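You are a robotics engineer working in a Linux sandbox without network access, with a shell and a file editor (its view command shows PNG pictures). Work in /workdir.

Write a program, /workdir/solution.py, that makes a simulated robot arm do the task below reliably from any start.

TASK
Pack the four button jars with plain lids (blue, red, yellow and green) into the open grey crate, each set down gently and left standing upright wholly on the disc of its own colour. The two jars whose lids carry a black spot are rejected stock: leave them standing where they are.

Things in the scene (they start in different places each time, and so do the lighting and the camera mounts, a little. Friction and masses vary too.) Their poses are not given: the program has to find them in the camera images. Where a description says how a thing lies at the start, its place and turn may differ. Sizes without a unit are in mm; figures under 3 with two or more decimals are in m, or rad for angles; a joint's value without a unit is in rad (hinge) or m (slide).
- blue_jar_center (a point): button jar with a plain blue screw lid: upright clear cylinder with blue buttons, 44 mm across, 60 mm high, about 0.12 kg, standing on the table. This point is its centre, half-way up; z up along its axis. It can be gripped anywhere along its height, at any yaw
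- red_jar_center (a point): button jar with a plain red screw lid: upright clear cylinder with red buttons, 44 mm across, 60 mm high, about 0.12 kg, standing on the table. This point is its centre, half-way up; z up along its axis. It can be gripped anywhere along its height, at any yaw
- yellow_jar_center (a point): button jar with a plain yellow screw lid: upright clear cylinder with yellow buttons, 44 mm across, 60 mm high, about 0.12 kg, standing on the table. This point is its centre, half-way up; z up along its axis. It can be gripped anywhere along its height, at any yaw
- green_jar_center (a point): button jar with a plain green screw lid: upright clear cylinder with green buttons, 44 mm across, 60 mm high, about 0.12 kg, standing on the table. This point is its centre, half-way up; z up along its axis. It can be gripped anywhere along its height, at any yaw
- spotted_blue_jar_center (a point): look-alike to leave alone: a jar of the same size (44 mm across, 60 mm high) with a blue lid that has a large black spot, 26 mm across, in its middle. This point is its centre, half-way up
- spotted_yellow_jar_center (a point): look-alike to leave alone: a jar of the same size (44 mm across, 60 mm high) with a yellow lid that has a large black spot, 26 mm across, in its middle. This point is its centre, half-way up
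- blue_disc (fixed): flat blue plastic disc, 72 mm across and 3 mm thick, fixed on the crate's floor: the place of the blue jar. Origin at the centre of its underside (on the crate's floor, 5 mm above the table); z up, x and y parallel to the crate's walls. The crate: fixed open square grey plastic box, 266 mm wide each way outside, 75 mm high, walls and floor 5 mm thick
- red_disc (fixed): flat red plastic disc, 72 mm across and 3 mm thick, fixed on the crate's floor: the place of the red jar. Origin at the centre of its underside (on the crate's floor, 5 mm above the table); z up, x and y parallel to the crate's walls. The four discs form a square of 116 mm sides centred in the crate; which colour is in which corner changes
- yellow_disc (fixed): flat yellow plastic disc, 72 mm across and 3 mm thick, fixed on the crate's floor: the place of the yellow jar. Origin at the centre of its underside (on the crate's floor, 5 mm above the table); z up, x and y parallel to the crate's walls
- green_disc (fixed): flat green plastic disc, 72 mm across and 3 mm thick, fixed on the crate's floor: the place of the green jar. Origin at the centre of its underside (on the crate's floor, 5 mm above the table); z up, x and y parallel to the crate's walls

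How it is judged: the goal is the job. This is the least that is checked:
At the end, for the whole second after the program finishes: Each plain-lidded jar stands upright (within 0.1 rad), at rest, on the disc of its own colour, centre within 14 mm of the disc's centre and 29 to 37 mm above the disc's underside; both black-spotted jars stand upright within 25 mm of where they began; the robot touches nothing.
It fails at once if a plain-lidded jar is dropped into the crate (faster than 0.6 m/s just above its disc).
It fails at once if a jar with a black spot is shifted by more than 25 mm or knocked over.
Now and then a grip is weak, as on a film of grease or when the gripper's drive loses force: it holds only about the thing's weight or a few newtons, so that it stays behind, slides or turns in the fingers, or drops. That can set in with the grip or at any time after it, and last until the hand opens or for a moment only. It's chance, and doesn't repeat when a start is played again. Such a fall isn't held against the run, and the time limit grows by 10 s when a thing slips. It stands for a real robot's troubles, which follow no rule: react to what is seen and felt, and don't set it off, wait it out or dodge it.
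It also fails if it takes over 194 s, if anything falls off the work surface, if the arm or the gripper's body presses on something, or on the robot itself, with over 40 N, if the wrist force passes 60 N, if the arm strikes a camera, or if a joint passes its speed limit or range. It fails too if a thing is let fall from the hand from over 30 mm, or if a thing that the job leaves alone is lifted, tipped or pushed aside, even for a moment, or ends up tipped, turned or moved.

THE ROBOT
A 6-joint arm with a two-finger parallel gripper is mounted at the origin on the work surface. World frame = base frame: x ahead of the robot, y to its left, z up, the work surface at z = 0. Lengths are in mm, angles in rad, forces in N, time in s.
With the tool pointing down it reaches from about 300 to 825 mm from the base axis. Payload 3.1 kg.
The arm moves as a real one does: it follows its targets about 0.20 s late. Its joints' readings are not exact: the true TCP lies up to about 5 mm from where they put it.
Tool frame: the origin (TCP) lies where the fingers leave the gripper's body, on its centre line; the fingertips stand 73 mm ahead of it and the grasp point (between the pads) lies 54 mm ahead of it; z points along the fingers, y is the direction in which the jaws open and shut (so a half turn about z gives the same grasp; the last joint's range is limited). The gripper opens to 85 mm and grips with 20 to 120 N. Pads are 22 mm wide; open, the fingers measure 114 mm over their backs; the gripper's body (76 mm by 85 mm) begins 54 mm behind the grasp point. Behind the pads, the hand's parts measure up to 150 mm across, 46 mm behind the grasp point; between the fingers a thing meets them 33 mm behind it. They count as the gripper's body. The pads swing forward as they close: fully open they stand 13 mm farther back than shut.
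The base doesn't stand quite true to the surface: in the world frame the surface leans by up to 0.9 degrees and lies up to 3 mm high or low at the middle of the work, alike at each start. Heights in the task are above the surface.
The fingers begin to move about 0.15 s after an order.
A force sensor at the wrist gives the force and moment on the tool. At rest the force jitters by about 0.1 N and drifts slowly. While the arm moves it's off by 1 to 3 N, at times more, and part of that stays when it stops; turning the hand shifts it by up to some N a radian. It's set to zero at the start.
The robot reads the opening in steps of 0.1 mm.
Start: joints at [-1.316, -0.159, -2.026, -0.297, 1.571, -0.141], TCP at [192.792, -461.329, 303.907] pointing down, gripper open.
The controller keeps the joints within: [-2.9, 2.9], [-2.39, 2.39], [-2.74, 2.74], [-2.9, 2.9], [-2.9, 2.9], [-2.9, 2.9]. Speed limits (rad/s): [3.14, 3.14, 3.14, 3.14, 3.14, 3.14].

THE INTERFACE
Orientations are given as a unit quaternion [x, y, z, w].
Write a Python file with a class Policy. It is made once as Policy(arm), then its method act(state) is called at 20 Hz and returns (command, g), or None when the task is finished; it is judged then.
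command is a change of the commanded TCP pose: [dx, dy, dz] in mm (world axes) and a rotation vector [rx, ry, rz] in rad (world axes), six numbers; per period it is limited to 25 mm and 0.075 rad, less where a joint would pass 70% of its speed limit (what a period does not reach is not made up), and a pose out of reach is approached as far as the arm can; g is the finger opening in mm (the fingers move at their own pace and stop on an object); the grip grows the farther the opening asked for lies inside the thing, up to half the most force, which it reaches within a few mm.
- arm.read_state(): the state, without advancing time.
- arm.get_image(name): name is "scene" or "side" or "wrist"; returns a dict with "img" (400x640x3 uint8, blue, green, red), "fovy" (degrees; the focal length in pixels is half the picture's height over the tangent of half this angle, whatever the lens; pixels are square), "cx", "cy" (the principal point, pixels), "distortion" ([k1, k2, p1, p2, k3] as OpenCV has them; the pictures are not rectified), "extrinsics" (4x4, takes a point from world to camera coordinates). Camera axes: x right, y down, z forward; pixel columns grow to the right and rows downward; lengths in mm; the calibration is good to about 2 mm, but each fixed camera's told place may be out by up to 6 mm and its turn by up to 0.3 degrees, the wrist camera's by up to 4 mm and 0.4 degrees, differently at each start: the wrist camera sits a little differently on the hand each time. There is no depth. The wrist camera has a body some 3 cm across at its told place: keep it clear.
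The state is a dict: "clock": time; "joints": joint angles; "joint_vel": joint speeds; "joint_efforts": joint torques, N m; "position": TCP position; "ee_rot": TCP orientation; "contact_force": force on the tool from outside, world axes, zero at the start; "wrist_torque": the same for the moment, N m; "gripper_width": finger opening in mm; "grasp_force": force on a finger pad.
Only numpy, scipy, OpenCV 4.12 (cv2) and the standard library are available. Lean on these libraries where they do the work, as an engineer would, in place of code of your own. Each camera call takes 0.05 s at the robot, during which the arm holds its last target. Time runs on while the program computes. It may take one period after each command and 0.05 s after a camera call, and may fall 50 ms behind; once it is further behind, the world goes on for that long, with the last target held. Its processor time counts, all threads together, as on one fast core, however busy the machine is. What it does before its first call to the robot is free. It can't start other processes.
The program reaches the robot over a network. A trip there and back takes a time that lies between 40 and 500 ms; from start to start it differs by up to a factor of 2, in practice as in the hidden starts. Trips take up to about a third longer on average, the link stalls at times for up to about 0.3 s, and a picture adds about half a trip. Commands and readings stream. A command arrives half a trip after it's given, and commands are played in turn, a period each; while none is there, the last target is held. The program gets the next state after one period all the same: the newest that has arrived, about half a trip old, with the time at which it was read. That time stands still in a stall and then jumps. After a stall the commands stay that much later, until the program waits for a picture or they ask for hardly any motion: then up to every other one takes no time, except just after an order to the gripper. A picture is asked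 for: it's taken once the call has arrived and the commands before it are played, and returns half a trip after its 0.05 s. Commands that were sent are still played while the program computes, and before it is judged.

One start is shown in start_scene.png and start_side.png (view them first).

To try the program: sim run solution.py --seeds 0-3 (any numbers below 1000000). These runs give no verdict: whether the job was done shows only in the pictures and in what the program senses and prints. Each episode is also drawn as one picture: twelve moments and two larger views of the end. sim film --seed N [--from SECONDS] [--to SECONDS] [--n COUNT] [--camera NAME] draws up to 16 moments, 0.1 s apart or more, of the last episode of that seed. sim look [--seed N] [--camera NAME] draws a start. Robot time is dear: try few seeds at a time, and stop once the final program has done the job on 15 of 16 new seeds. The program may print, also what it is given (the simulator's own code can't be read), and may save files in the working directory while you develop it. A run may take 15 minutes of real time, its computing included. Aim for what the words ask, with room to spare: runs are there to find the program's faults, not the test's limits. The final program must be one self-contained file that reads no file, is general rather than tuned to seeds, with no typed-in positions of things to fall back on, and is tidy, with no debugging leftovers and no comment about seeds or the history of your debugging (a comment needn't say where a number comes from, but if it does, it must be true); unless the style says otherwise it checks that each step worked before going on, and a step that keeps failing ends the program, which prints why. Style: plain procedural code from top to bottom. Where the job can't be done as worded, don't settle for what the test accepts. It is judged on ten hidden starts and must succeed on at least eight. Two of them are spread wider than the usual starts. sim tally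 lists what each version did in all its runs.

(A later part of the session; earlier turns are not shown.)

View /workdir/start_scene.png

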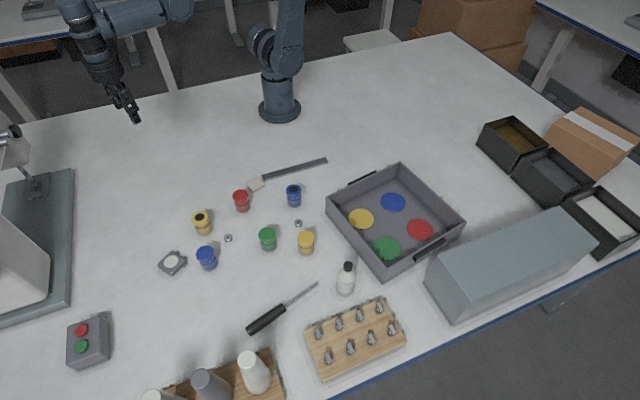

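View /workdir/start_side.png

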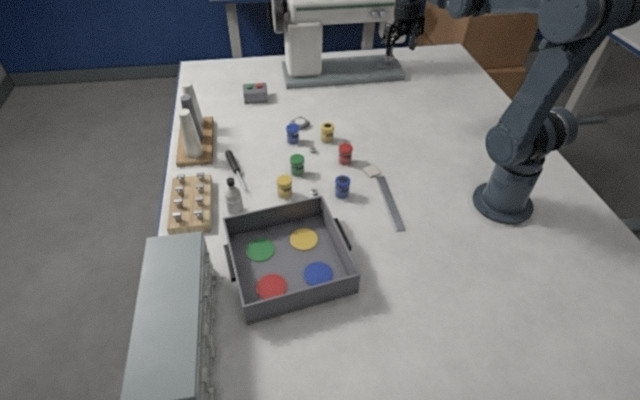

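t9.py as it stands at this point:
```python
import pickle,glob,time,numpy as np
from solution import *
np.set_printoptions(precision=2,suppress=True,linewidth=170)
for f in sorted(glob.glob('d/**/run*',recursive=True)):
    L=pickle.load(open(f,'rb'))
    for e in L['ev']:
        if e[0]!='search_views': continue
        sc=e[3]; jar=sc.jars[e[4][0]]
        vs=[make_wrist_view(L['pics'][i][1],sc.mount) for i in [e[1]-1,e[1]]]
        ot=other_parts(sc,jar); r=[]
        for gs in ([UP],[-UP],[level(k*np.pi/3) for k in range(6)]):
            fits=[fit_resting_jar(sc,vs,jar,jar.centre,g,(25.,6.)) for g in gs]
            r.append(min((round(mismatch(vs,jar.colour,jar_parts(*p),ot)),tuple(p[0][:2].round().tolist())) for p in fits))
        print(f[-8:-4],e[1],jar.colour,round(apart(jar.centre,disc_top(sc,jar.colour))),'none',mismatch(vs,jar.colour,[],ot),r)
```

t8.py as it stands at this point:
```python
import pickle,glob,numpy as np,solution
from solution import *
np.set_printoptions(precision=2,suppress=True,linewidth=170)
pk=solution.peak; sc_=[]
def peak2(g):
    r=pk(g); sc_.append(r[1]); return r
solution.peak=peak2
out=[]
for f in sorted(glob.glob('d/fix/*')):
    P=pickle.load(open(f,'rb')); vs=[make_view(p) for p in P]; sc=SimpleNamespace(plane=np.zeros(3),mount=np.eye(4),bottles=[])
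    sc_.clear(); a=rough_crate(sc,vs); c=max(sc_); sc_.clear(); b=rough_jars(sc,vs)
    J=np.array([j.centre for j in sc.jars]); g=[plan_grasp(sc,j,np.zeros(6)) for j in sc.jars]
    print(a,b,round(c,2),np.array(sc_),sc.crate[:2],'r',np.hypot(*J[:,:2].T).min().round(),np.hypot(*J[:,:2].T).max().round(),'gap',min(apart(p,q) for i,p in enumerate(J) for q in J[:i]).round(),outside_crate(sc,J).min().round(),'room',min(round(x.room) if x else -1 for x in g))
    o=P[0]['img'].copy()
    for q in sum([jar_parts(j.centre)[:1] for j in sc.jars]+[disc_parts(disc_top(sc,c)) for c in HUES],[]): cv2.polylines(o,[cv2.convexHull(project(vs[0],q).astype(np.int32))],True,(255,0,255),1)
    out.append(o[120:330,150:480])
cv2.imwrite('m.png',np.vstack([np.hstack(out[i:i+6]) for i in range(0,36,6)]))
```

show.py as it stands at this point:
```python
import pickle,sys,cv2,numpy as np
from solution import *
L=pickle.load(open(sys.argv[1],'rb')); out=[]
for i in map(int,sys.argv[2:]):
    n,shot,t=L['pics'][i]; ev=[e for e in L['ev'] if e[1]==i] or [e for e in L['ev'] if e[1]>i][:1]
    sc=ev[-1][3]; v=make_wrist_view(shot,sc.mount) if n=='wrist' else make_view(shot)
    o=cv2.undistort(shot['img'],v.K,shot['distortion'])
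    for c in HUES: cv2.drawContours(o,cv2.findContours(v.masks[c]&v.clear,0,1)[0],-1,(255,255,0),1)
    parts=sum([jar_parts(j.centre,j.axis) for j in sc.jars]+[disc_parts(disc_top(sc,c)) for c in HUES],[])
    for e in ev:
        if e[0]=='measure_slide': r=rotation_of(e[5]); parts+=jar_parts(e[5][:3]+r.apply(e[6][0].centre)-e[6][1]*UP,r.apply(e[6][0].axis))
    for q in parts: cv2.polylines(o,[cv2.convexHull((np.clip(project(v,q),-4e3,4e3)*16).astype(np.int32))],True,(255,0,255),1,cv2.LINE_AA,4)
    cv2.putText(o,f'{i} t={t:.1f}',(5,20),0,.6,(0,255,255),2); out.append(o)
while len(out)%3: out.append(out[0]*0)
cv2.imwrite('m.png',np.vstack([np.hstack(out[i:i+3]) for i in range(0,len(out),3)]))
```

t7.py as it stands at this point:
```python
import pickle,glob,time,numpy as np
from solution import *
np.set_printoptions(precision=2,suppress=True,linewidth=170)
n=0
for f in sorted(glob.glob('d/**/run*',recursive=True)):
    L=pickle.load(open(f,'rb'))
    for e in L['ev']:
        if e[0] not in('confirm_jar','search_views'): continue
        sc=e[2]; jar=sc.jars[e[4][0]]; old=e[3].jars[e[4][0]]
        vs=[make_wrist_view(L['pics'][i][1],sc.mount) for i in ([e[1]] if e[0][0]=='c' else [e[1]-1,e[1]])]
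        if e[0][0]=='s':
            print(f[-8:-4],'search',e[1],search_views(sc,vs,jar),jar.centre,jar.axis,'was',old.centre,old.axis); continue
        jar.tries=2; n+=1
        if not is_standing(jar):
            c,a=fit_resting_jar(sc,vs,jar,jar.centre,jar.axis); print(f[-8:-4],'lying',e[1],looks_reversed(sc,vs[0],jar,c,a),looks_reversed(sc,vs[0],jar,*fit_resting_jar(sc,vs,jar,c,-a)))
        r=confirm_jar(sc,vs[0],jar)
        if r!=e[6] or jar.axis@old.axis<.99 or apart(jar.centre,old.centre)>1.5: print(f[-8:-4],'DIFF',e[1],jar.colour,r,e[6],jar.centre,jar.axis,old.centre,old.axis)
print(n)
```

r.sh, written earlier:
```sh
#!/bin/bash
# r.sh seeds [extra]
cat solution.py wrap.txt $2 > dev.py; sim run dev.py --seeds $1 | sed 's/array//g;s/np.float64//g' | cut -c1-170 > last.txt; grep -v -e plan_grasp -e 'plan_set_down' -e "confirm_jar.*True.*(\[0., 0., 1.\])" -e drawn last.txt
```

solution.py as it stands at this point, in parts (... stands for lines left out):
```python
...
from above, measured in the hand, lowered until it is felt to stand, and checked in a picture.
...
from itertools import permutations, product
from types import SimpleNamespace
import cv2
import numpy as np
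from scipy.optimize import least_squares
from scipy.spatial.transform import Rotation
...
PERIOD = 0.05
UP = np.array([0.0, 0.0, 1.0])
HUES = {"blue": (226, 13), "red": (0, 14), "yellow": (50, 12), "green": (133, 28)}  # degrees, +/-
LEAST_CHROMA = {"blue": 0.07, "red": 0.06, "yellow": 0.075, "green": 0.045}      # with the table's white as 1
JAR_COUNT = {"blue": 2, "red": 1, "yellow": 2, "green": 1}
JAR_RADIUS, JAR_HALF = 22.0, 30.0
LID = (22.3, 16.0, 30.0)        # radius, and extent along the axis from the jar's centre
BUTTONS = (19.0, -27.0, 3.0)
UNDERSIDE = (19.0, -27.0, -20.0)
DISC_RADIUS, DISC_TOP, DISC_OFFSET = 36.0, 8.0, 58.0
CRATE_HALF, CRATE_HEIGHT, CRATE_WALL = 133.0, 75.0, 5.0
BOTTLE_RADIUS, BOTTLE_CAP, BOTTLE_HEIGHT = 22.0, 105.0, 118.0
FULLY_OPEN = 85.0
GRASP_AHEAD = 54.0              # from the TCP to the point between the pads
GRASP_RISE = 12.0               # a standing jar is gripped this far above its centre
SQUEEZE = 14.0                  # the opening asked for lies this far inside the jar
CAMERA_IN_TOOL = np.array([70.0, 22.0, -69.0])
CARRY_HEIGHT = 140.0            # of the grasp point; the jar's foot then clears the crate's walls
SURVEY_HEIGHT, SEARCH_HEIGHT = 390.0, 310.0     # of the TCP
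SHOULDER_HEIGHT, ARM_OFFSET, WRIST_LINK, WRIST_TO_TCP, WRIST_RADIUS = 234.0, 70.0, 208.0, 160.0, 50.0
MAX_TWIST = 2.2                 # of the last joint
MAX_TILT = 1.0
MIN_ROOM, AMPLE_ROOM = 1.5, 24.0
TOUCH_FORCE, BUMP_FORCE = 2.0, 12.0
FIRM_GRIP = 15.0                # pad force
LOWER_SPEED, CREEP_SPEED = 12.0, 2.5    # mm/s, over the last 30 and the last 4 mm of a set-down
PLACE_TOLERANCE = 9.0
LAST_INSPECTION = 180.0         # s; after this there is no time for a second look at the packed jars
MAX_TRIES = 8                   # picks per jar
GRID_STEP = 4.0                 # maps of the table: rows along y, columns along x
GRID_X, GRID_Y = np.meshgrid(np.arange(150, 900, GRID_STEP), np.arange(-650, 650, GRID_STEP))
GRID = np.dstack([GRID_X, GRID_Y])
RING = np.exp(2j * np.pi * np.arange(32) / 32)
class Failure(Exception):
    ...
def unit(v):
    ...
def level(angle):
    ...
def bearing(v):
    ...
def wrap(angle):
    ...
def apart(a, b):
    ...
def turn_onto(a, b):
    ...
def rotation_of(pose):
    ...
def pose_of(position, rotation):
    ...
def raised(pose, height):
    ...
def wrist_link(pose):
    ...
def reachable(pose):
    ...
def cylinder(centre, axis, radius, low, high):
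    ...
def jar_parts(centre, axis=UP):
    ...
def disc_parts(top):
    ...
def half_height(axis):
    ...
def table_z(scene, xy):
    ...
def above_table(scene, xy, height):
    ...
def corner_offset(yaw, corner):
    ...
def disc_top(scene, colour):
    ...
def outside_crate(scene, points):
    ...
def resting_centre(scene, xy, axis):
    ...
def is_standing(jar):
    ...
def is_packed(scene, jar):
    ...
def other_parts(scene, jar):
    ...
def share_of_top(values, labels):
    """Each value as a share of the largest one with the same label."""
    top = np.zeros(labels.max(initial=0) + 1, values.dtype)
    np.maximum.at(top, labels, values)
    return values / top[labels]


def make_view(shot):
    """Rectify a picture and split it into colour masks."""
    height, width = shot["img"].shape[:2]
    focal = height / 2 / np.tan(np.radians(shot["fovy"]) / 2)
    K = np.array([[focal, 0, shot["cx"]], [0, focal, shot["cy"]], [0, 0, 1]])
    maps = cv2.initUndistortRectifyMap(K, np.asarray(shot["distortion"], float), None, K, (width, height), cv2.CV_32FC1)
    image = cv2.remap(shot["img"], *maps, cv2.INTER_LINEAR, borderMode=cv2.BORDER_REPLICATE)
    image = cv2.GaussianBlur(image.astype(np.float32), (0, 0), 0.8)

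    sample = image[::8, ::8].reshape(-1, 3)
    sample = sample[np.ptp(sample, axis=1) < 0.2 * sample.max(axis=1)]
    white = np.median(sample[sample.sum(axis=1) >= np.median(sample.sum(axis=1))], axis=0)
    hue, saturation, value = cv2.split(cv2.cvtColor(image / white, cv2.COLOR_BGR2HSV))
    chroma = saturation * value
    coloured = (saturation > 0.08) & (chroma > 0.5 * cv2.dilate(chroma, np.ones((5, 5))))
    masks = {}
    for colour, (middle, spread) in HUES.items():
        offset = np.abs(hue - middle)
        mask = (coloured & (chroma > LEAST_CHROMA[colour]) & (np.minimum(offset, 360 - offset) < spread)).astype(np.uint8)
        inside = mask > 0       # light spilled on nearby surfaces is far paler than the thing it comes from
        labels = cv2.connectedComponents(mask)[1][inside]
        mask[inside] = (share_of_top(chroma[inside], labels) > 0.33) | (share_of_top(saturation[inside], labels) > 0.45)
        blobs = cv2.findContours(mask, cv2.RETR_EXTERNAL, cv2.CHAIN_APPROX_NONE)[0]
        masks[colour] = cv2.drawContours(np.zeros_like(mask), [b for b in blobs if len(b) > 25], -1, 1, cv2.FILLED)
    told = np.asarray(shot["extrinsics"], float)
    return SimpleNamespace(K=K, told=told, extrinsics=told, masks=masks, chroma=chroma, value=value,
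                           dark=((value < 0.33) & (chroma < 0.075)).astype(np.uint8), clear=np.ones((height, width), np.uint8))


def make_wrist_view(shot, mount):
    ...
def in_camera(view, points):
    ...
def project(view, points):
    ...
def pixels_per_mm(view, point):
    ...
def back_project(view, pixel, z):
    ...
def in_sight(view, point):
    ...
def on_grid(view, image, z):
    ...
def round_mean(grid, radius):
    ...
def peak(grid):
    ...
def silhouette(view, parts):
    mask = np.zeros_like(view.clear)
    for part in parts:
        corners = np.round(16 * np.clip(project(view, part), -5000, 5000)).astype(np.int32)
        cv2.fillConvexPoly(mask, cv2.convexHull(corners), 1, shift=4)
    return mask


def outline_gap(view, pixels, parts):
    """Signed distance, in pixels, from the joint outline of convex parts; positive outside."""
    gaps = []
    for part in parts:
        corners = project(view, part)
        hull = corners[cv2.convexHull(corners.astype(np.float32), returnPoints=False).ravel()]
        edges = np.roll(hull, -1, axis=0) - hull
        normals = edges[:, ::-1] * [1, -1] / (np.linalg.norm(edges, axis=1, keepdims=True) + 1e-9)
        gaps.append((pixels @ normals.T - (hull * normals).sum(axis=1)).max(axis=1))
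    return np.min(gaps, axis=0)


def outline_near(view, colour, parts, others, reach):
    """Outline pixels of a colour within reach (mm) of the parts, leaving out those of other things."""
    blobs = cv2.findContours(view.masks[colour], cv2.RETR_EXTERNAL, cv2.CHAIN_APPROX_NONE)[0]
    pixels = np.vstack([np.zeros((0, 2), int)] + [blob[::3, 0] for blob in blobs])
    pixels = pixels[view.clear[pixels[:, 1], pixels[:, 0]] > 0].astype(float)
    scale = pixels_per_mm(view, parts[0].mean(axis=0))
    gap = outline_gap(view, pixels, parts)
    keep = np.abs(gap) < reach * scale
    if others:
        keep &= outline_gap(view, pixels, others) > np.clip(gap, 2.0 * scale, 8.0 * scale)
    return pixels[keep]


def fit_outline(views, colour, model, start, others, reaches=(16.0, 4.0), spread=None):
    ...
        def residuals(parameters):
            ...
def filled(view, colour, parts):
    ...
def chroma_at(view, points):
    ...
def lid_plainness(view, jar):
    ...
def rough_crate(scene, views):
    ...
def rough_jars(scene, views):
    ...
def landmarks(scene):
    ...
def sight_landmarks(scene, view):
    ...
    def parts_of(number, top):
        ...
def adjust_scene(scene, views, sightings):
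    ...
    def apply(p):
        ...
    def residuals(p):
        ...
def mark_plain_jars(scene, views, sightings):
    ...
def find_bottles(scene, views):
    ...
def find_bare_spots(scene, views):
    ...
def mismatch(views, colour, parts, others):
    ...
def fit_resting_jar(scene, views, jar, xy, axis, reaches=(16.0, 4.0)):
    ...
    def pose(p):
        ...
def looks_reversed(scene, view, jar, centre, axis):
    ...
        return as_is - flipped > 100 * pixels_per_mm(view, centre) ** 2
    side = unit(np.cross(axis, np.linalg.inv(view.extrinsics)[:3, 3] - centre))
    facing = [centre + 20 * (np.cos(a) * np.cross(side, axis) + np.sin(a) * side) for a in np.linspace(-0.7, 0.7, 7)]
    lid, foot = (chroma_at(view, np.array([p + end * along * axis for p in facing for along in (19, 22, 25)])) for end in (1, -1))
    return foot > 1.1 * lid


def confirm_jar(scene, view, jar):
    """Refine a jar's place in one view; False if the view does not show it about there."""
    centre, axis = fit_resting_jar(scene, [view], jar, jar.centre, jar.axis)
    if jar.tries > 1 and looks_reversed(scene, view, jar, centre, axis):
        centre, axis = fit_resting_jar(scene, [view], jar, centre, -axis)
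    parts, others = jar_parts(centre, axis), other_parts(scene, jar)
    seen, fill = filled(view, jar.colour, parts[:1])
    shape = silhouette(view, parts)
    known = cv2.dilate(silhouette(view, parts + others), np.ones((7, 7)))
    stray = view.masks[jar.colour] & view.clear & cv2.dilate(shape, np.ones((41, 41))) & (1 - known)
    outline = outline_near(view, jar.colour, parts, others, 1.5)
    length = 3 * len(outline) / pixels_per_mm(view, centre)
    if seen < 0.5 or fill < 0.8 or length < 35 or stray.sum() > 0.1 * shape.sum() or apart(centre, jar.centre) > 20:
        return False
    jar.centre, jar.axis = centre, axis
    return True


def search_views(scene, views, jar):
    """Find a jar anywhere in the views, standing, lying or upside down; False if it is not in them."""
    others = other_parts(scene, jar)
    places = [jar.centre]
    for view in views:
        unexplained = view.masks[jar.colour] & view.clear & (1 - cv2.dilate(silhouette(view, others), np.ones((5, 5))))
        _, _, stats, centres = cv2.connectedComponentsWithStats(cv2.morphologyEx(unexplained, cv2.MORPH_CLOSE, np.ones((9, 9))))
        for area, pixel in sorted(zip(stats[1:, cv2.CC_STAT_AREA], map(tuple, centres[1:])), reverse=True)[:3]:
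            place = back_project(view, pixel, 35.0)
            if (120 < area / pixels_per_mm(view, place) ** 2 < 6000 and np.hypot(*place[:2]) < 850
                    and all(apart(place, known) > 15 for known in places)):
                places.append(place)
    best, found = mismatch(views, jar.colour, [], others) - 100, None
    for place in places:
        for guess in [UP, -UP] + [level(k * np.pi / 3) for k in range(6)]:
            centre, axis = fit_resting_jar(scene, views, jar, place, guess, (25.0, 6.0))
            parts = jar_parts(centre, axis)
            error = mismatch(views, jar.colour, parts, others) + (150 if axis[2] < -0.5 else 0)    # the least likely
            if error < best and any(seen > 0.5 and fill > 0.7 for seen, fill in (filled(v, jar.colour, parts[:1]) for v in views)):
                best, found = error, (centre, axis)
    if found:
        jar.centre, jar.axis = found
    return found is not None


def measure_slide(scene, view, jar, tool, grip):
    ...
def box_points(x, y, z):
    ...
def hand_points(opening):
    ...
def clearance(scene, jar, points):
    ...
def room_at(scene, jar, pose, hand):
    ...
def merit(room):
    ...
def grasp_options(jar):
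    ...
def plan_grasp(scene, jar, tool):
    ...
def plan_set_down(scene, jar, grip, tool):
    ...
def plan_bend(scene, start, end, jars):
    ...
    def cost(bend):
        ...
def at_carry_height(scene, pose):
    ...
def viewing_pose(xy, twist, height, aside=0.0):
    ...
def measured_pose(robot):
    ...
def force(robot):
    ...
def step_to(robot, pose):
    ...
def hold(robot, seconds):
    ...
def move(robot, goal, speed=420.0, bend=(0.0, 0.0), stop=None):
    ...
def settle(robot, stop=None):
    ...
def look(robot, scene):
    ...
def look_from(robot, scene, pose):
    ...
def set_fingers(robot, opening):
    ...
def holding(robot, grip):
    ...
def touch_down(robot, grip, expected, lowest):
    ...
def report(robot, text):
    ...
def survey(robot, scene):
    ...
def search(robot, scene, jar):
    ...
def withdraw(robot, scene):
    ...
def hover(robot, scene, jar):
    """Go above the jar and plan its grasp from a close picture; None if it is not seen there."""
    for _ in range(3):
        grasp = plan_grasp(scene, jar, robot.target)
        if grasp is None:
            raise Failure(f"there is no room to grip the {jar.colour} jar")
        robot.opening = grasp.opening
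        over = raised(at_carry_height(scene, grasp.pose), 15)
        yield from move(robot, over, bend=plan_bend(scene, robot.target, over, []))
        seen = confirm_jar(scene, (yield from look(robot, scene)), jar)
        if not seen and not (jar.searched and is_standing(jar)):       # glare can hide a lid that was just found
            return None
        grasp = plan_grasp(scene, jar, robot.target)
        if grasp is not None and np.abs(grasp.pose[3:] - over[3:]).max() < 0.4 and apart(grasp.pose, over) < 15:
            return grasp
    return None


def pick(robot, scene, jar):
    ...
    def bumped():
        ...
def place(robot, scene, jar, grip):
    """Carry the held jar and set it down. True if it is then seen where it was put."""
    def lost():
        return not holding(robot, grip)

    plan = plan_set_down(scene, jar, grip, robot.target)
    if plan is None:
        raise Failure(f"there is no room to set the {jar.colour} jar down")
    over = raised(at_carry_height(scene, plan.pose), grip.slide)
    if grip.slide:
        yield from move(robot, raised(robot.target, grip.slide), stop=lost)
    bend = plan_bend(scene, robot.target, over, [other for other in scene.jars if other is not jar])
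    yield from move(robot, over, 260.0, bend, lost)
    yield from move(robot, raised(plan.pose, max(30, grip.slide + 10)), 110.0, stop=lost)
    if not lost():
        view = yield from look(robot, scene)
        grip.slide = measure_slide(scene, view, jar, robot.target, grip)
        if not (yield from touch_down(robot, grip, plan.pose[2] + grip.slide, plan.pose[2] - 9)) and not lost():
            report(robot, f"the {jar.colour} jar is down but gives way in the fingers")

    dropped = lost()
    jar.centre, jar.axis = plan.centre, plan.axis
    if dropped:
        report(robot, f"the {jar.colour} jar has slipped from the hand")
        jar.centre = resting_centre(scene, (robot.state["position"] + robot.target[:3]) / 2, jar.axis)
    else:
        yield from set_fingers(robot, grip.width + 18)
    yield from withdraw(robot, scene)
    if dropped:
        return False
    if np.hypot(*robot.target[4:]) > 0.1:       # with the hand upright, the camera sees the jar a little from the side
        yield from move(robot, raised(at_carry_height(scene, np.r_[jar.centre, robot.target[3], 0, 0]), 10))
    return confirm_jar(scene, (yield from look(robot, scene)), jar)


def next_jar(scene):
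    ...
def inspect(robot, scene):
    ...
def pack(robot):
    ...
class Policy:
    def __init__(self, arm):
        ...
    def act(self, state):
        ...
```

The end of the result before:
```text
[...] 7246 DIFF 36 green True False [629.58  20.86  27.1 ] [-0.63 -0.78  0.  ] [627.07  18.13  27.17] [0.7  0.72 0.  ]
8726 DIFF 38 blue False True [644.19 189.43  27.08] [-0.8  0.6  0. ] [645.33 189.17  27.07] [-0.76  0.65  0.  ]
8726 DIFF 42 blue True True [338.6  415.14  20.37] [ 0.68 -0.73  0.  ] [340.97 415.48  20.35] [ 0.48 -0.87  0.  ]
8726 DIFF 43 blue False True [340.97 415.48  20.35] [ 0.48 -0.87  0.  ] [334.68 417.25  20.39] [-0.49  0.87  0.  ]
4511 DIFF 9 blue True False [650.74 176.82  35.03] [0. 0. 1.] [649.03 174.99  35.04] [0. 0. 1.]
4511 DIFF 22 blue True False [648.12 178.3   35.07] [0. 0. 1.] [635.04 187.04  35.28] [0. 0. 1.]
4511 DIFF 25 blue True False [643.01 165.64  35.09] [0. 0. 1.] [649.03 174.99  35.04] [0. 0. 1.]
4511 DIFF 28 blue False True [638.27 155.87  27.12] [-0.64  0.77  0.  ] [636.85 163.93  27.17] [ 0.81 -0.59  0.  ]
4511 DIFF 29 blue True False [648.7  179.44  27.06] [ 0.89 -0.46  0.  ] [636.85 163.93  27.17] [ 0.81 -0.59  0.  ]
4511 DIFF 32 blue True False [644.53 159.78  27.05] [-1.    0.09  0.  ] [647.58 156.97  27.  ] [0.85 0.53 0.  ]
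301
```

```bash
cd /workdir; python3 - <<'E'
s=open('solution.py').read()
def rep(a,b):
    global s
    assert s.count(a)==1,(a,s.count(a)); s=s.replace(a,b)
rep('''largest one with the same label."""''','''largest one with its label, or of most of the largest of all."""''')
rep("top = np.zeros(labels.max(initial=0) + 1, values.dtype)","top = np.full(labels.max(initial=0) + 1, 0.7 * values.max(initial=0), values.dtype)")
rep('''            error = mismatch(views, jar.colour, parts, others) + (150 if axis[2] < -0.5 else 0)    # the least likely
''','''            error = mismatch(views, jar.colour, parts, others)
            if axis[2] < 0.5:       # it takes clear evidence to call a jar fallen over
                error += 250 * pixels_per_mm(views[0], centre) ** 2
''')
open('solution.py','w').write(s)
E
python3 t9.py | grep -e 4511 -e 8726; python3 t8.py | awk '{m=1;for(i=4;i<=9;i++){v=$i;gsub(/[][]/,"",v); if(v!=""&&v+0<m)m=v+0}; printf "%s%s:%s ",substr($1,1,1),substr($2,1,1),m}'; echo; cat > t10.py <<'E'
import pickle,glob,time,numpy as np,solution
from solution import *
np.set_printoptions(precision=2,suppress=True,linewidth=170)
def stats(scene,view,jar):
    centre, axis = fit_resting_jar(scene, [view], jar, jar.centre, jar.axis)
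    parts, others = jar_parts(centre, axis), other_parts(scene, jar)
    seen, fill = filled(view, jar.colour, parts[:1])
    shape = silhouette(view, parts)
    known = cv2.dilate(silhouette(view, parts + others), np.ones((7, 7)))
    stray = view.masks[jar.colour] & view.clear & cv2.dilate(shape, np.ones((41, 41))) & (1 - known)
    outline = outline_near(view, jar.colour, parts, others, 1.5)
    return np.array([seen,fill,3 * len(outline) / pixels_per_mm(view, centre),stray.sum()/max(1,shape.sum()),apart(centre,jar.centre)])
A={}
for f in sorted(glob.glob('d/**/run*',recursive=True)):
    L=pickle.load(open(f,'rb'))
    for e in L['ev']:
        if e[0]!='confirm_jar': continue
        sc=e[2]; jar=sc.jars[e[4][0]]; v=make_wrist_view(L['pics'][e[1]][1],sc.mount); s=stats(sc,v,jar)
        k='lying' if not is_standing(jar) else 'inspect' if e[5][2]>260 else 'disc' if is_packed(sc,jar) else 'hover'
        if f[-8:-4] in('4511','8726','7246') and e[1]>{'4511':9,'8726':32,'7246':21}[f[-8:-4]]: continue
        A.setdefault(k,[]).append(s)
        if k=='lying' or (k!='inspect' and (s[0]<.7 or s[1]<.88 or s[2]<45 or s[3]>.04)) or (k=='inspect' and s[2]>25 and (s[1]<.88 or s[2]<40 or s[3]>.04)): print(f[-8:-4],e[1],k,jar.colour,s)
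for k in A: print(k,len(A[k]),np.median(A[k],0))
E
python3 t10.py
```

```text
8726 8 yellow 582 none 4373.0 [(304, (470.0, -267.0)), (1138, (476.0, -267.0)), (1488, (475.0, -267.0))]
8726 24 blue 475 none 3918.0 [(544, (627.0, -288.0)), (1058, (629.0, -284.0)), (1694, (629.0, -285.0))]
8726 28 blue 473 none 3953.0 [(545, (627.0, -287.0)), (1054, (628.0, -282.0)), (1784, (629.0, -283.0))]
8726 34 blue 4 none 1039.0 [(378, (640.0, 187.0)), (472, (644.0, 188.0)), (346, (641.0, 185.0))]
8726 37 blue 5 none 2473.0 [(1773, (641.0, 187.0)), (1891, (641.0, 192.0)), (1738, (644.0, 189.0))]
8726 46 blue 373 none 5872.0 [(2607, (340.0, 409.0)), (3032, (341.0, 413.0)), (3577, (342.0, 412.0))]
4511 11 blue 19 none 2456.0 [(1839, (650.0, 175.0)), (1882, (649.0, 179.0)), (1891, (646.0, 177.0))]
4511 14 blue 29 none 2533.0 [(6187, (599.0, 201.0)), (5579, (595.0, 201.0)), (2437, (635.0, 177.0))]
4511 18 blue 23 none 2234.0 [(1451, (648.0, 175.0)), (1488, (650.0, 179.0)), (1436, (650.0, 181.0))]
4511 21 blue 18 none 2649.0 [(2003, (649.0, 176.0)), (2031, (649.0, 180.0)), (1970, (648.0, 180.0))]
4511 27 blue 22 none 2537.0 [(1722, (642.0, 164.0)), (1785, (640.0, 161.0)), (1747, (641.0, 161.0))]
4511 31 blue 18 none 2500.0 [(1879, (643.0, 165.0)), (1847, (642.0, 161.0)), (1886, (646.0, 167.0))]
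4511 34 blue 17 none 1270.0 [(429, (641.0, 164.0)), (535, (639.0, 162.0)), (407, (641.0, 163.0))]
TT:0.86 TT:0.87 TT:0.86 TT:0.71 TT:0.85 TT:0.77 TT:0.84 TT:0.9 TT:0.83 TT:0.73 TT:0.84 TT:0.72 TT:0.79 TT:0.91 TT:0.92 TT:0.87 TT:0.84 TT:0.89 TT:0.86 TT:0.79 TT:0.48 TT:0.86 TT:0.91 TT:0.76 TT:0.78 TT:0.89 TT:0.85 TT:0.85 TT:0.86 TT:0.78 TT:0.77 TT:0.83 TT:0.93 TT:0.88 TT:0.68 TT:0.87 
4078 22 inspect green [ 0.74  0.99 35.6   0.    1.07]
2583 26 inspect blue [ 1.03  0.99 35.9   0.    0.75]
1874 14 hover green [ 1.03  0.88 85.53  0.    1.53]
3645 21 disc yellow [ 1.    0.99 37.29  0.    2.49]
6754 26 inspect green [ 0.97  0.99 38.87  0.    0.88]
1476 14 lying green [  1.02   0.88 109.44   0.     0.61]
1476 15 lying green [ 1.05  0.8  88.26  0.    2.22]
1476 18 lying green [ 1.05  0.78 75.25  0.    3.47]
1476 19 lying green [  1.04   0.93 166.69   0.01   1.42]
1476 23 hover green [ 1.03  0.88 88.11  0.    3.76]
8723 14 hover red [ 1.03  0.72 69.47  0.    3.22]
8723 25 disc green [ 1.02  0.99 43.88  0.    2.54]
8634 14 lying yellow [  1.03   0.97 197.14   0.     1.75]
6985 14 lying red [ 1.05  0.78 98.91  0.    7.11]
6985 17 lying red [ 1.05  0.78 98.22  0.01  7.85]
6985 18 lying red [  1.04   0.81 128.46   0.1    3.44]
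6985 21 hover red [ 1.03  0.7  67.8   0.05 11.13]
6985 22 hover red [ 1.03  0.77 71.7   0.    3.19]
6985 25 disc red [ 1.03  0.97 43.83  0.    2.39]
9146 14 lying yellow [  1.08   0.95 173.6    0.02   0.14]
9146 17 lying yellow [  1.08   0.97 159.4    0.03   7.46]
9146 18 lying yellow [  1.03   0.98 174.92   0.     2.36]
9146 21 hover yellow [ 0.66  0.98 71.46  0.    5.26]
9146 25 disc yellow [ 1.02  0.98 41.6   0.    3.12]
0133 14 hover green [ 1.03  0.87 85.76  0.    1.95]
7246 10 hover blue [ 1.03  0.88 81.17  0.    1.59]
7246 21 disc green [ 1.03  0.99 15.62  0.    1.77]
0946 17 disc green [ 1.    0.99 41.72  0.    1.39]
8726 32 disc blue [1.03 0.99 6.7  0.   1.84]
5110 22 inspect blue [ 1.05  0.98 35.32  0.    1.6 ]
hover 97 [ 1.03  0.92 97.2   0.    1.02]
disc 82 [ 1.03  0.98 54.75  0.    1.73]
inspect 90 [ 1.03  0.98 65.53  0.    1.32]
lying 11 [  1.05   0.88 128.46   0.     2.36]
```

```bash
cd /workdir; python3 show.py d/old/run_22431476.pkl 13 15 18; cp m.png a.png; python3 show.py d/run_23224511.pkl 9 10 11; cp m.png b.png; python3 show.py d/old/run_22716985.pkl 14 17 26; python3 -c "
import cv2,numpy as np
cv2.imwrite('m.png',np.vstack([cv2.imread(f) for f in('a.png','b.png','m.png')]))"
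```

View /workdir/m.png

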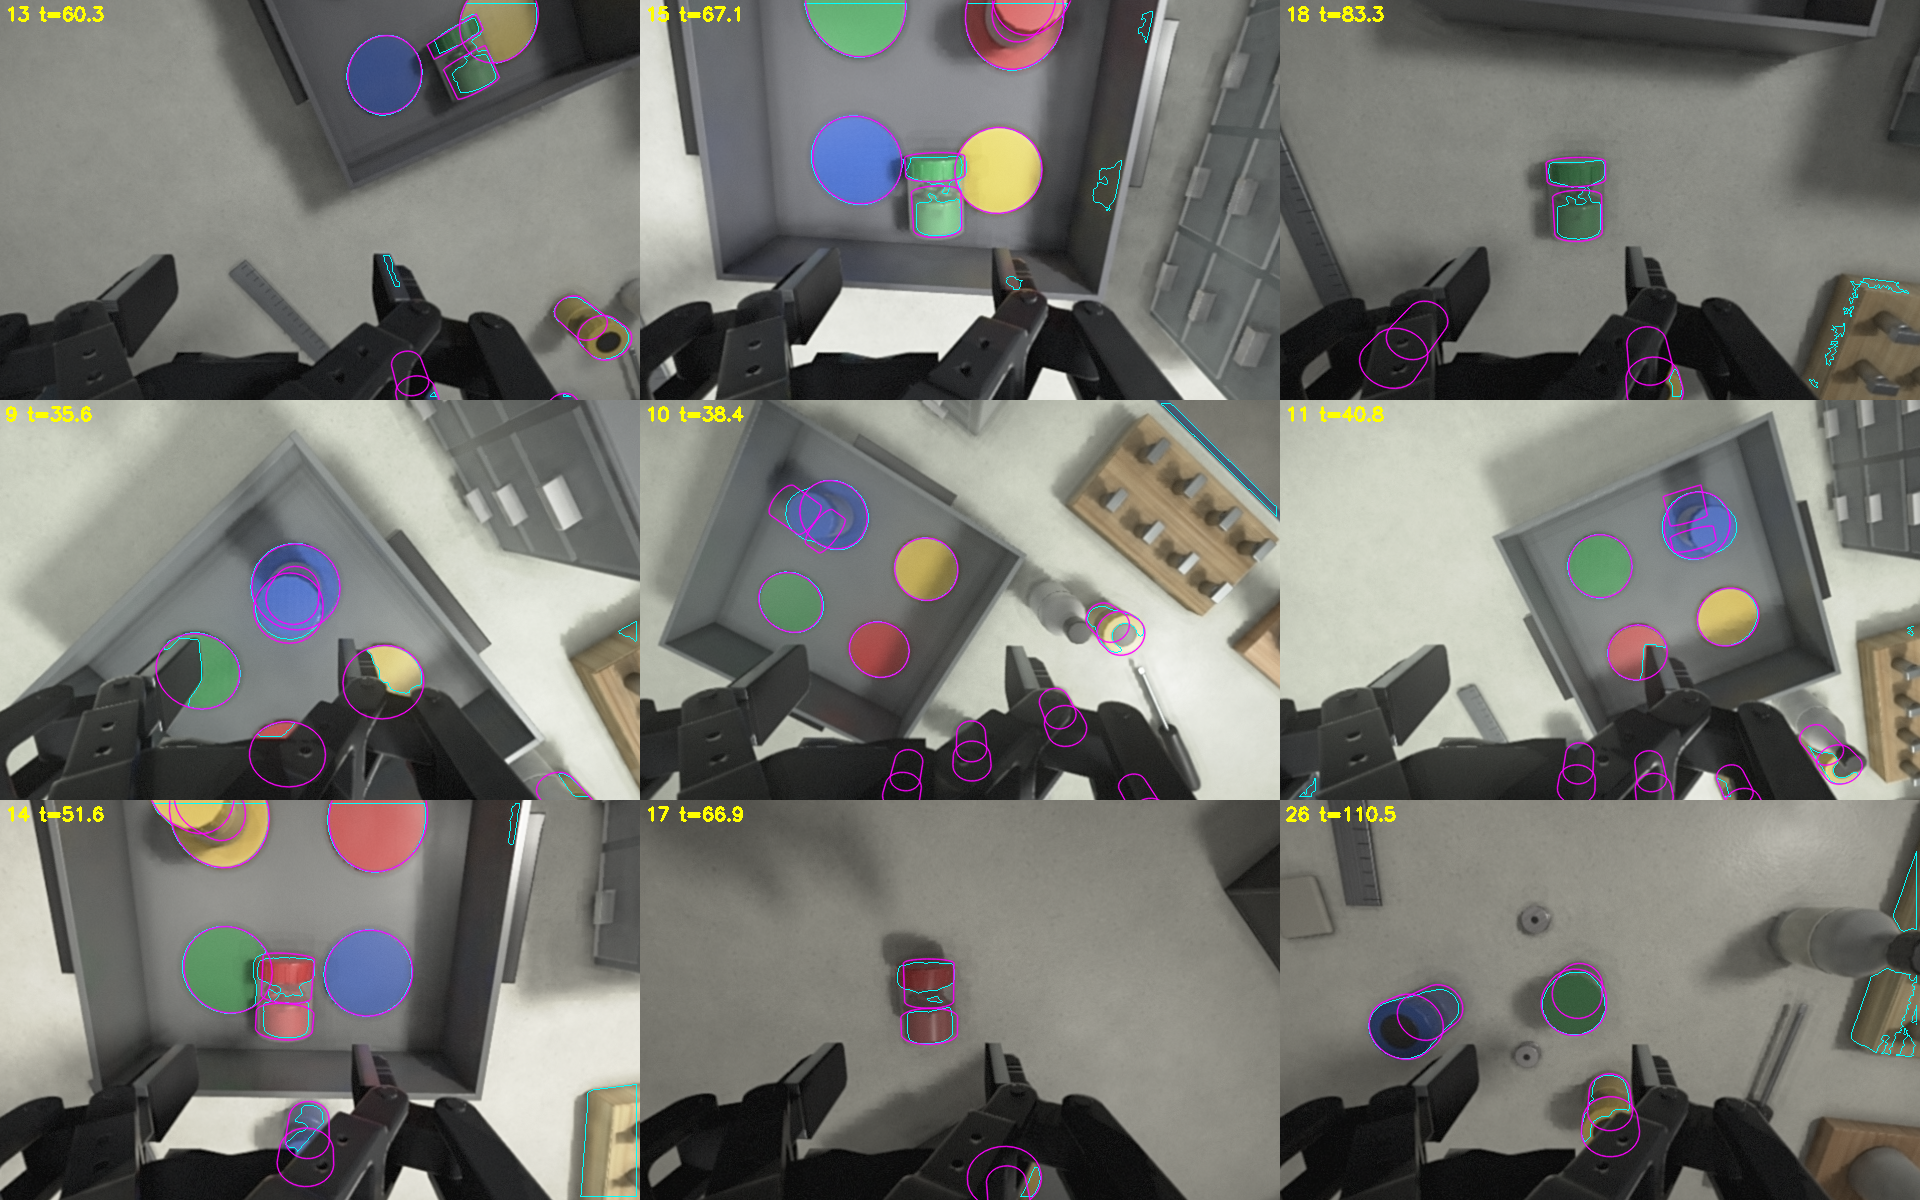

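```bash
cd /workdir; python3 - <<'E'
s=open('solution.py').read()
def rep(a,b):
    global s
    assert s.count(a)==1,(a,s.count(a)); s=s.replace(a,b)
rep("> 0.33) | (share_of_top(saturation[inside], labels) > 0.45)","> 0.28) | (share_of_top(saturation[inside], labels) > 0.38)")
rep('''def outline_gap(view, pixels, parts):
    """Signed distance, in pixels, from the joint outline of convex parts; positive outside."""''','''def part_gaps(view, pixels, parts):
    """Signed distances, in pixels, from the outline of each convex part; positive outside."""''')
rep('''    return np.min(gaps, axis=0)
''','''    return np.array(gaps)


def outline_gap(view, pixels, parts):
    """Signed distance from the parts' joint outline or from the first part's own, whichever is nearer."""
    gaps = part_gaps(view, pixels, parts)
    joint = gaps.min(axis=0)
    return np.where(np.abs(gaps[0]) < np.abs(joint), gaps[0], joint)
''')
rep("keep &= outline_gap(view, pixels, others) >","keep &= part_gaps(view, pixels, others).min(axis=0) >")
rep("fill < 0.8 or length < 35","fill < 0.72 or length < 28")
rep('''    if np.hypot(*robot.target[4:]) > 0.1:       # with the hand upright, the camera sees the jar a little from the side
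        yield from move(robot, raised(at_carry_height(scene, np.r_[jar.centre, robot.target[3], 0, 0]), 10))
''','''    beside = np.r_[jar.centre + 25 * level(robot.target[3]), robot.target[3], 0, 0]     # from there the lid stands out
    yield from move(robot, raised(at_carry_height(scene, beside), 10))
''')
open('solution.py','w').write(s)
E
python3 t10.py; python3 t7.py | grep -v -e lying -e 4511 -e 7246| cut -c1-130;  mv d/run* d/old; ./r.sh 109,111,134,110
```

```text
4078 22 inspect green [ 0.74  0.99 35.6   0.    0.94]
2583 26 inspect blue [ 1.03  0.99 35.9   0.    0.75]
3645 21 disc yellow [ 1.    0.99 37.29  0.    2.49]
6754 26 inspect green [ 0.97  0.99 38.86  0.    0.64]
1476 14 lying green [  1.02   0.89 135.21   0.     1.13]
1476 15 lying green [  1.05   0.84 109.07   0.     1.46]
1476 18 lying green [ 1.05  0.8  98.55  0.    1.29]
1476 19 lying green [  1.05   0.94 192.92   0.02   1.3 ]
8723 14 hover red [ 1.03  0.75 96.32  0.    3.69]
8723 25 disc green [ 1.02  0.99 43.88  0.    2.54]
8723 26 inspect red [ 1.04  0.96 39.88  0.    8.69]
8634 14 lying yellow [  1.02   0.97 197.13   0.     1.78]
6985 14 lying red [ 1.04  0.8  94.43  0.01  6.48]
6985 17 lying red [  1.05   0.82 133.34   0.01   8.92]
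6985 18 lying red [ 1.04  0.83 99.97  0.1   2.41]
6985 21 hover red [ 1.02  0.84 94.69  0.    8.14]
6985 22 hover red [  1.03   0.79 110.99   0.     2.82]
6985 25 disc red [ 1.03  0.97 43.83  0.    2.39]
9146 14 lying yellow [  1.05   0.97 173.64   0.04   0.32]
9146 17 lying yellow [  1.08   0.97 156.99   0.05   7.16]
9146 18 lying yellow [  1.02   0.99 182.53   0.     2.44]
9146 21 hover yellow [ 0.66  0.98 71.46  0.    5.26]
9146 25 disc yellow [ 1.02  0.98 41.6   0.    3.12]
7246 21 disc green [ 1.03  0.99 20.08  0.    1.59]
0946 17 disc green [ 1.    0.99 41.72  0.    1.39]
8726 32 disc blue [1.03 0.99 8.94 0.   1.49]
5110 22 inspect blue [ 1.05  0.98 35.32  0.    1.6 ]
hover 97 [  1.03   0.94 122.94   0.     0.97]
disc 82 [ 1.03  0.98 54.75  0.    1.7 ]
inspect 90 [ 1.03  0.98 65.68  0.    1.31]
lying 11 [  1.05   0.89 135.21   0.01   1.78]
2583 search 17 True [ 513.36 -339.8    31.74] [0. 0. 1.] was [ 513.36 -339.74   31.74] [0. 0. 1.]
6754 search 9 True [499.92 -33.67  27.56] [0. 0. 1.] was [499.71 -33.99  27.57] [0. 0. 1.]
5849 search 13 True [560.7  278.11  27.92] [ 0.96 -0.26  0.  ] was [561.21 279.41  27.92] [ 0.99 -0.14  0.  ]
5849 search 15 True [547.22 302.89  27.87] [ 0.02 -1.    0.  ] was [547.47 303.08  27.87] [ 0.03 -1.    0.  ]
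1476 search 13 True [590.19 200.1   25.43] [-0.17  0.99  0.  ] was [590.31 199.09  25.43] [-0.18  0.98  0.  ]
1476 DIFF 15 green True True [590.44 198.69  25.43] [-0.18  0.98  0.  ] [590.88 200.19  25.42] [-0.15  0.99  0.  ]
8723 search 13 True [568.79 232.34  35.94] [-0. -0. -1.] was [565.35 233.4   35.95] [0. 0. 1.]
8723 DIFF 14 red True True [567.98 232.48  35.95] [-0. -0. -1.] [568.29 237.49  35.93] [0. 0. 1.]
8634 search 13 True [500.57  81.49  21.94] [ 0.98 -0.2   0.  ] was [500.4   81.45  21.95] [ 0.98 -0.22  0.  ]
6985 search 13 True [558.   119.29  28.46] [-0.12 -0.99  0.  ] was [558.44 119.3   28.46] [-0.14 -0.99  0.  ]
6985 DIFF 14 red True True [548.65 116.38  28.51] [0.18 0.98 0.  ] [549.96 121.04  28.48] [-0.23 -0.97  0.  ]
6985 DIFF 17 red True True [341.04 331.17  20.02] [-0.75  0.66  0.  ] [338.32 335.21  20.01] [ 0.71 -0.7   0.  ]
6985 DIFF 18 red True True [340.13 332.62  20.02] [-0.76  0.65  0.  ] [337.87 333.87  20.02] [ 0.73 -0.68  0.  ]
6985 DIFF 21 red True True [342.96 307.69  28.15] [-0. -0. -1.] [340.08 315.14  28.12] [0. 0. 1.]
6985 DIFF 22 red True True [341.14 309.54  28.14] [-0. -0. -1.] [339.98 314.76  28.12] [0. 0. 1.]
9146 search 13 True [484.72  -2.45  19.78] [ 0.88 -0.47  0.  ] was [484.3   -2.44  19.78] [ 0.88 -0.48  0.  ]
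0133 DIFF 14 green True True [ 461.45 -151.19   28.36] [0. 0. 1.] [ 462.42 -149.48   28.34] [0. 0. 1.]
8726 search 8 True [ 470.32 -267.17   29.05] [0. 0. 1.] was [ 469.82 -267.2    29.05] [0. 0. 1.]
8726 search 24 True [ 626.96 -288.06   28.19] [0. 0. 1.] was [ 627.07 -288.07   28.19] [0. 0. 1.]
8726 search 28 True [ 626.56 -286.6    28.19] [0. 0. 1.] was [ 626.53 -286.53   28.19] [0. 0. 1.]
8726 search 34 True [639.93 187.07  35.11] [0. 0. 1.] was [642.5  184.43  27.1 ] [0.49 0.87 0.  ]
8726 DIFF 35 blue True False [641.26 190.72  27.09] [-0.37 -0.93  0.  ] [642.5  184.43  27.1 ] [0.49 0.87 0.  ]
8726 search 37 True [640.92 187.18  35.1 ] [0. 0. 1.] was [644.19 189.43  27.08] [-0.8  0.6  0. ]
8726 DIFF 43 blue True True [335.22 419.08  20.38] [-0.52  0.85  0.  ] [334.68 417.25  20.39] [-0.49  0.87  0.  ]
8726 search 46 True [339.82 408.41  28.37] [0. 0. 1.] was [339.76 408.04  28.38] [0. 0. 1.]
301
seed 109: ran (114.37 s, 0.58 s of it while the program computed)
  peaks (forces smoothed over 0.04 s; joint_speed as a share of its limit): {'wrist_N': 9.36, 'joint_speed': 0.51}
  printed:
    [12.9] adjust_scene 5 (([ 3.92, -3.28,  0.13]), ([-1.81, -0.63, -0.16]), ([586.33, 248.95,   1.5 ]), [6, 4, 4, 5])
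    [12.9] find_bottles 5 [([ 686.  , -269.09]), ([ 699.21, -103.98])]
    [21.9] measure_slide 7 (0, 42.9, 60.9)
    [27.7] measure_slide 8 (0, 42.6, 61.8)
    [31.5] touch True 2.0 [-0.6  -0.95  1.63]
    42 s: the grip did not hold the red jar
    [50.5] measure_slide 12 (0, 42.9, 60.9)
    [56.8] measure_slide 13 (0, 42.9, 60.9)
    [63.3] touch True -5.2 [-0.55 -0.68  0.99]
    [74.3] measure_slide 16 (0, 42.8, 60.9)
    [78.1] measure_slide 17 (0, 42.8, 60.8)
    [82.2] touch True 1.2 [-0.86 -0.55  2.59]
    [94.0] measure_slide 20 (0, 42.8, 61.1)
    [99.3] measure_slide 21 (0, 42.8, 60.9)
    [104.7] touch True -2.8 [-0.89 -0.35  1.52]
    [110.6] confirm_jar 23 ('blue', False, ([641.89, 187.06,  34.99]), ([0., 0., 1.]), (2.1))
    [110.6] confirm_jar 23 ('red', False, ([651.35, 301.52,  34.75]), ([0., 0., 1.]), (2.9))
    113 s: packed; mm off centre: blue 1.7, red 3.5, yellow 2.9, green 1.6
    d/run_23582381.pkl
seed 111: ran (100.84 s, 0.54 s of it while the program computed)
  peaks (forces smoothed over 0.04 s; joint_speed as a share of its limit): {'wrist_N': 9.66, 'joint_speed': 0.45}
  printed:
    [12.1] adjust_scene 5 (([ 1.73, -0.39, -0.38]), ([ 0.53, -2.4 , -0.06]), ([564.75,  71.85,   0.06]), [7, 4, 5, 6])
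    [12.1] find_bottles 5 [([ 682.8, -579.6]), ([751.87, -89.19])]
    [20.2] measure_slide 7 (0, 42.8, 61.1)
    [24.8] measure_slide 8 (0, 42.8, 60.9)
    [29.7] touch True -0.8 [-3.55  1.62  1.73]
    [41.5] measure_slide 11 (0, 42.8, 60.9)
    [46.1] measure_slide 12 (0, 42.8, 60.9)
    [51.0] touch True -0.8 [-3.61  1.5   1.6 ]
    [62.2] measure_slide 15 (0, 42.8, 61.1)
    [65.5] measure_slide 16 (0, 42.8, 61.1)
    [70.5] touch True -1.1 [-3.78  1.82  2.51]
    [83.1] measure_slide 19 (0, 42.8, 61.1)
    [86.2] measure_slide 20 (0, 42.8, 61.0)
    [91.0] touch True -0.6 [-3.95  1.34  2.3 ]
    [96.8] confirm_jar 22 ('blue', False, ([505.07, 127.  ,  38.34]), ([0., 0., 1.]), (1.9))
    99 s: packed; mm off centre: blue 3.5, red 1.6, yellow 2.6, green 1.8
    d/run_23572894.pkl
seed 134: ran (111.77 s, 0.31 s of it while the program computed)
  peaks (forces smoothed over 0.04 s; joint_speed as a share of its limit): {'wrist_N': 11.22, 'joint_speed': 0.51}
  printed:
    [13.3] adjust_scene 5 (([-0.12, -4.05, -0.01]), ([-1.65, -0.92,  0.05]), ([597.66, 110.96,   0.11]), [5, 6, 5, 6])
    [13.3] find_bottles 5 [([ 859.09, -416.74]), ([722.42, -71.79])]
    [22.1] measure_slide 7 (0, 42.9, 61.2)
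    [27.1] measure_slide 8 (0, 42.9, 61.0)
    [33.0] touch True -3.2 [0.86 4.28 1.5 ]
    [45.2] measure_slide 11 (0, 42.9, 60.8)
    [49.2] measure_slide 12 (0, 42.9, 60.9)
    [54.5] touch True -1.6 [0.55 4.53 2.75]
    [67.0] measure_slide 15 (0, 43.7, 11.4)
    [70.9] measure_slide 16 (0, 43.7, 11.5)
    [78.0] touch True -6.7 [1.66 4.47 1.53]
    [90.8] measure_slide 19 (0, 42.9, 61.2)
    [95.6] measure_slide 20 (0, 42.9, 61.0)
    [101.0] touch True -2.0 [0.86 4.48 2.42]
    [107.4] confirm_jar 22 ('green', False, ([535.66, 164.57,  36.1 ]), ([0., 0., 1.]), (3.2))
    110 s: packed; mm off centre: blue 2.4, red 1.2, yellow 2.7, green 3.5
    d/run_23582525.pkl
seed 110: ran (106.83 s, 0.29 s of it while the program computed)
  peaks (forces smoothed over 0.04 s; joint_speed as a share of its limit): {'wrist_N': 12.27, 'joint_speed': 0.45}
  printed:
    [13.1] adjust_scene 5 (([ 0.01, -0.03,  0.03]), ([-0.11, -1.03, -0.76]), ([641.85,  94.45,  -0.  ]), [6, 5, 4, 5])
    [13.1] find_bottles 5 [([ 454., -644.]), ([ 490., -644.]), ([ 530., -644.]), ([ 757.25, -129.25])]
    [21.6] measure_slide 7 (0, 42.8, 61.1)
    [26.9] measure_slide 8 (0, 42.8, 61.0)
    [31.4] touch True -0.0 [-2.24  6.84  1.28]
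    [43.9] measure_slide 11 (0, 42.8, 60.9)
    [48.3] measure_slide 12 (0, 42.8, 61.0)
    [52.9] touch True 0.1 [-3.    6.92  1.91]
    [65.5] measure_slide 15 (0, 42.8, 61.1)
    [70.2] measure_slide 16 (0, 42.8, 60.9)
    [75.0] touch True -0.4 [-2.76  7.02  1.92]
    [87.3] measure_slide 19 (0, 42.8, 60.9)
    [91.2] measure_slide 20 (0, 42.8, 60.8)
    [96.2] touch True -0.4 [-2.73  7.13  3.27]
    [102.5] confirm_jar 22 ('green', False, ([585.69, 152.71,  35.85]), ([0., 0., 1.]), (1.8))
    105 s: packed; mm off centre: blue 1.4, red 1.8, yellow 0.8, green 1.5
    d/run_23576188.pkl
4 run
```

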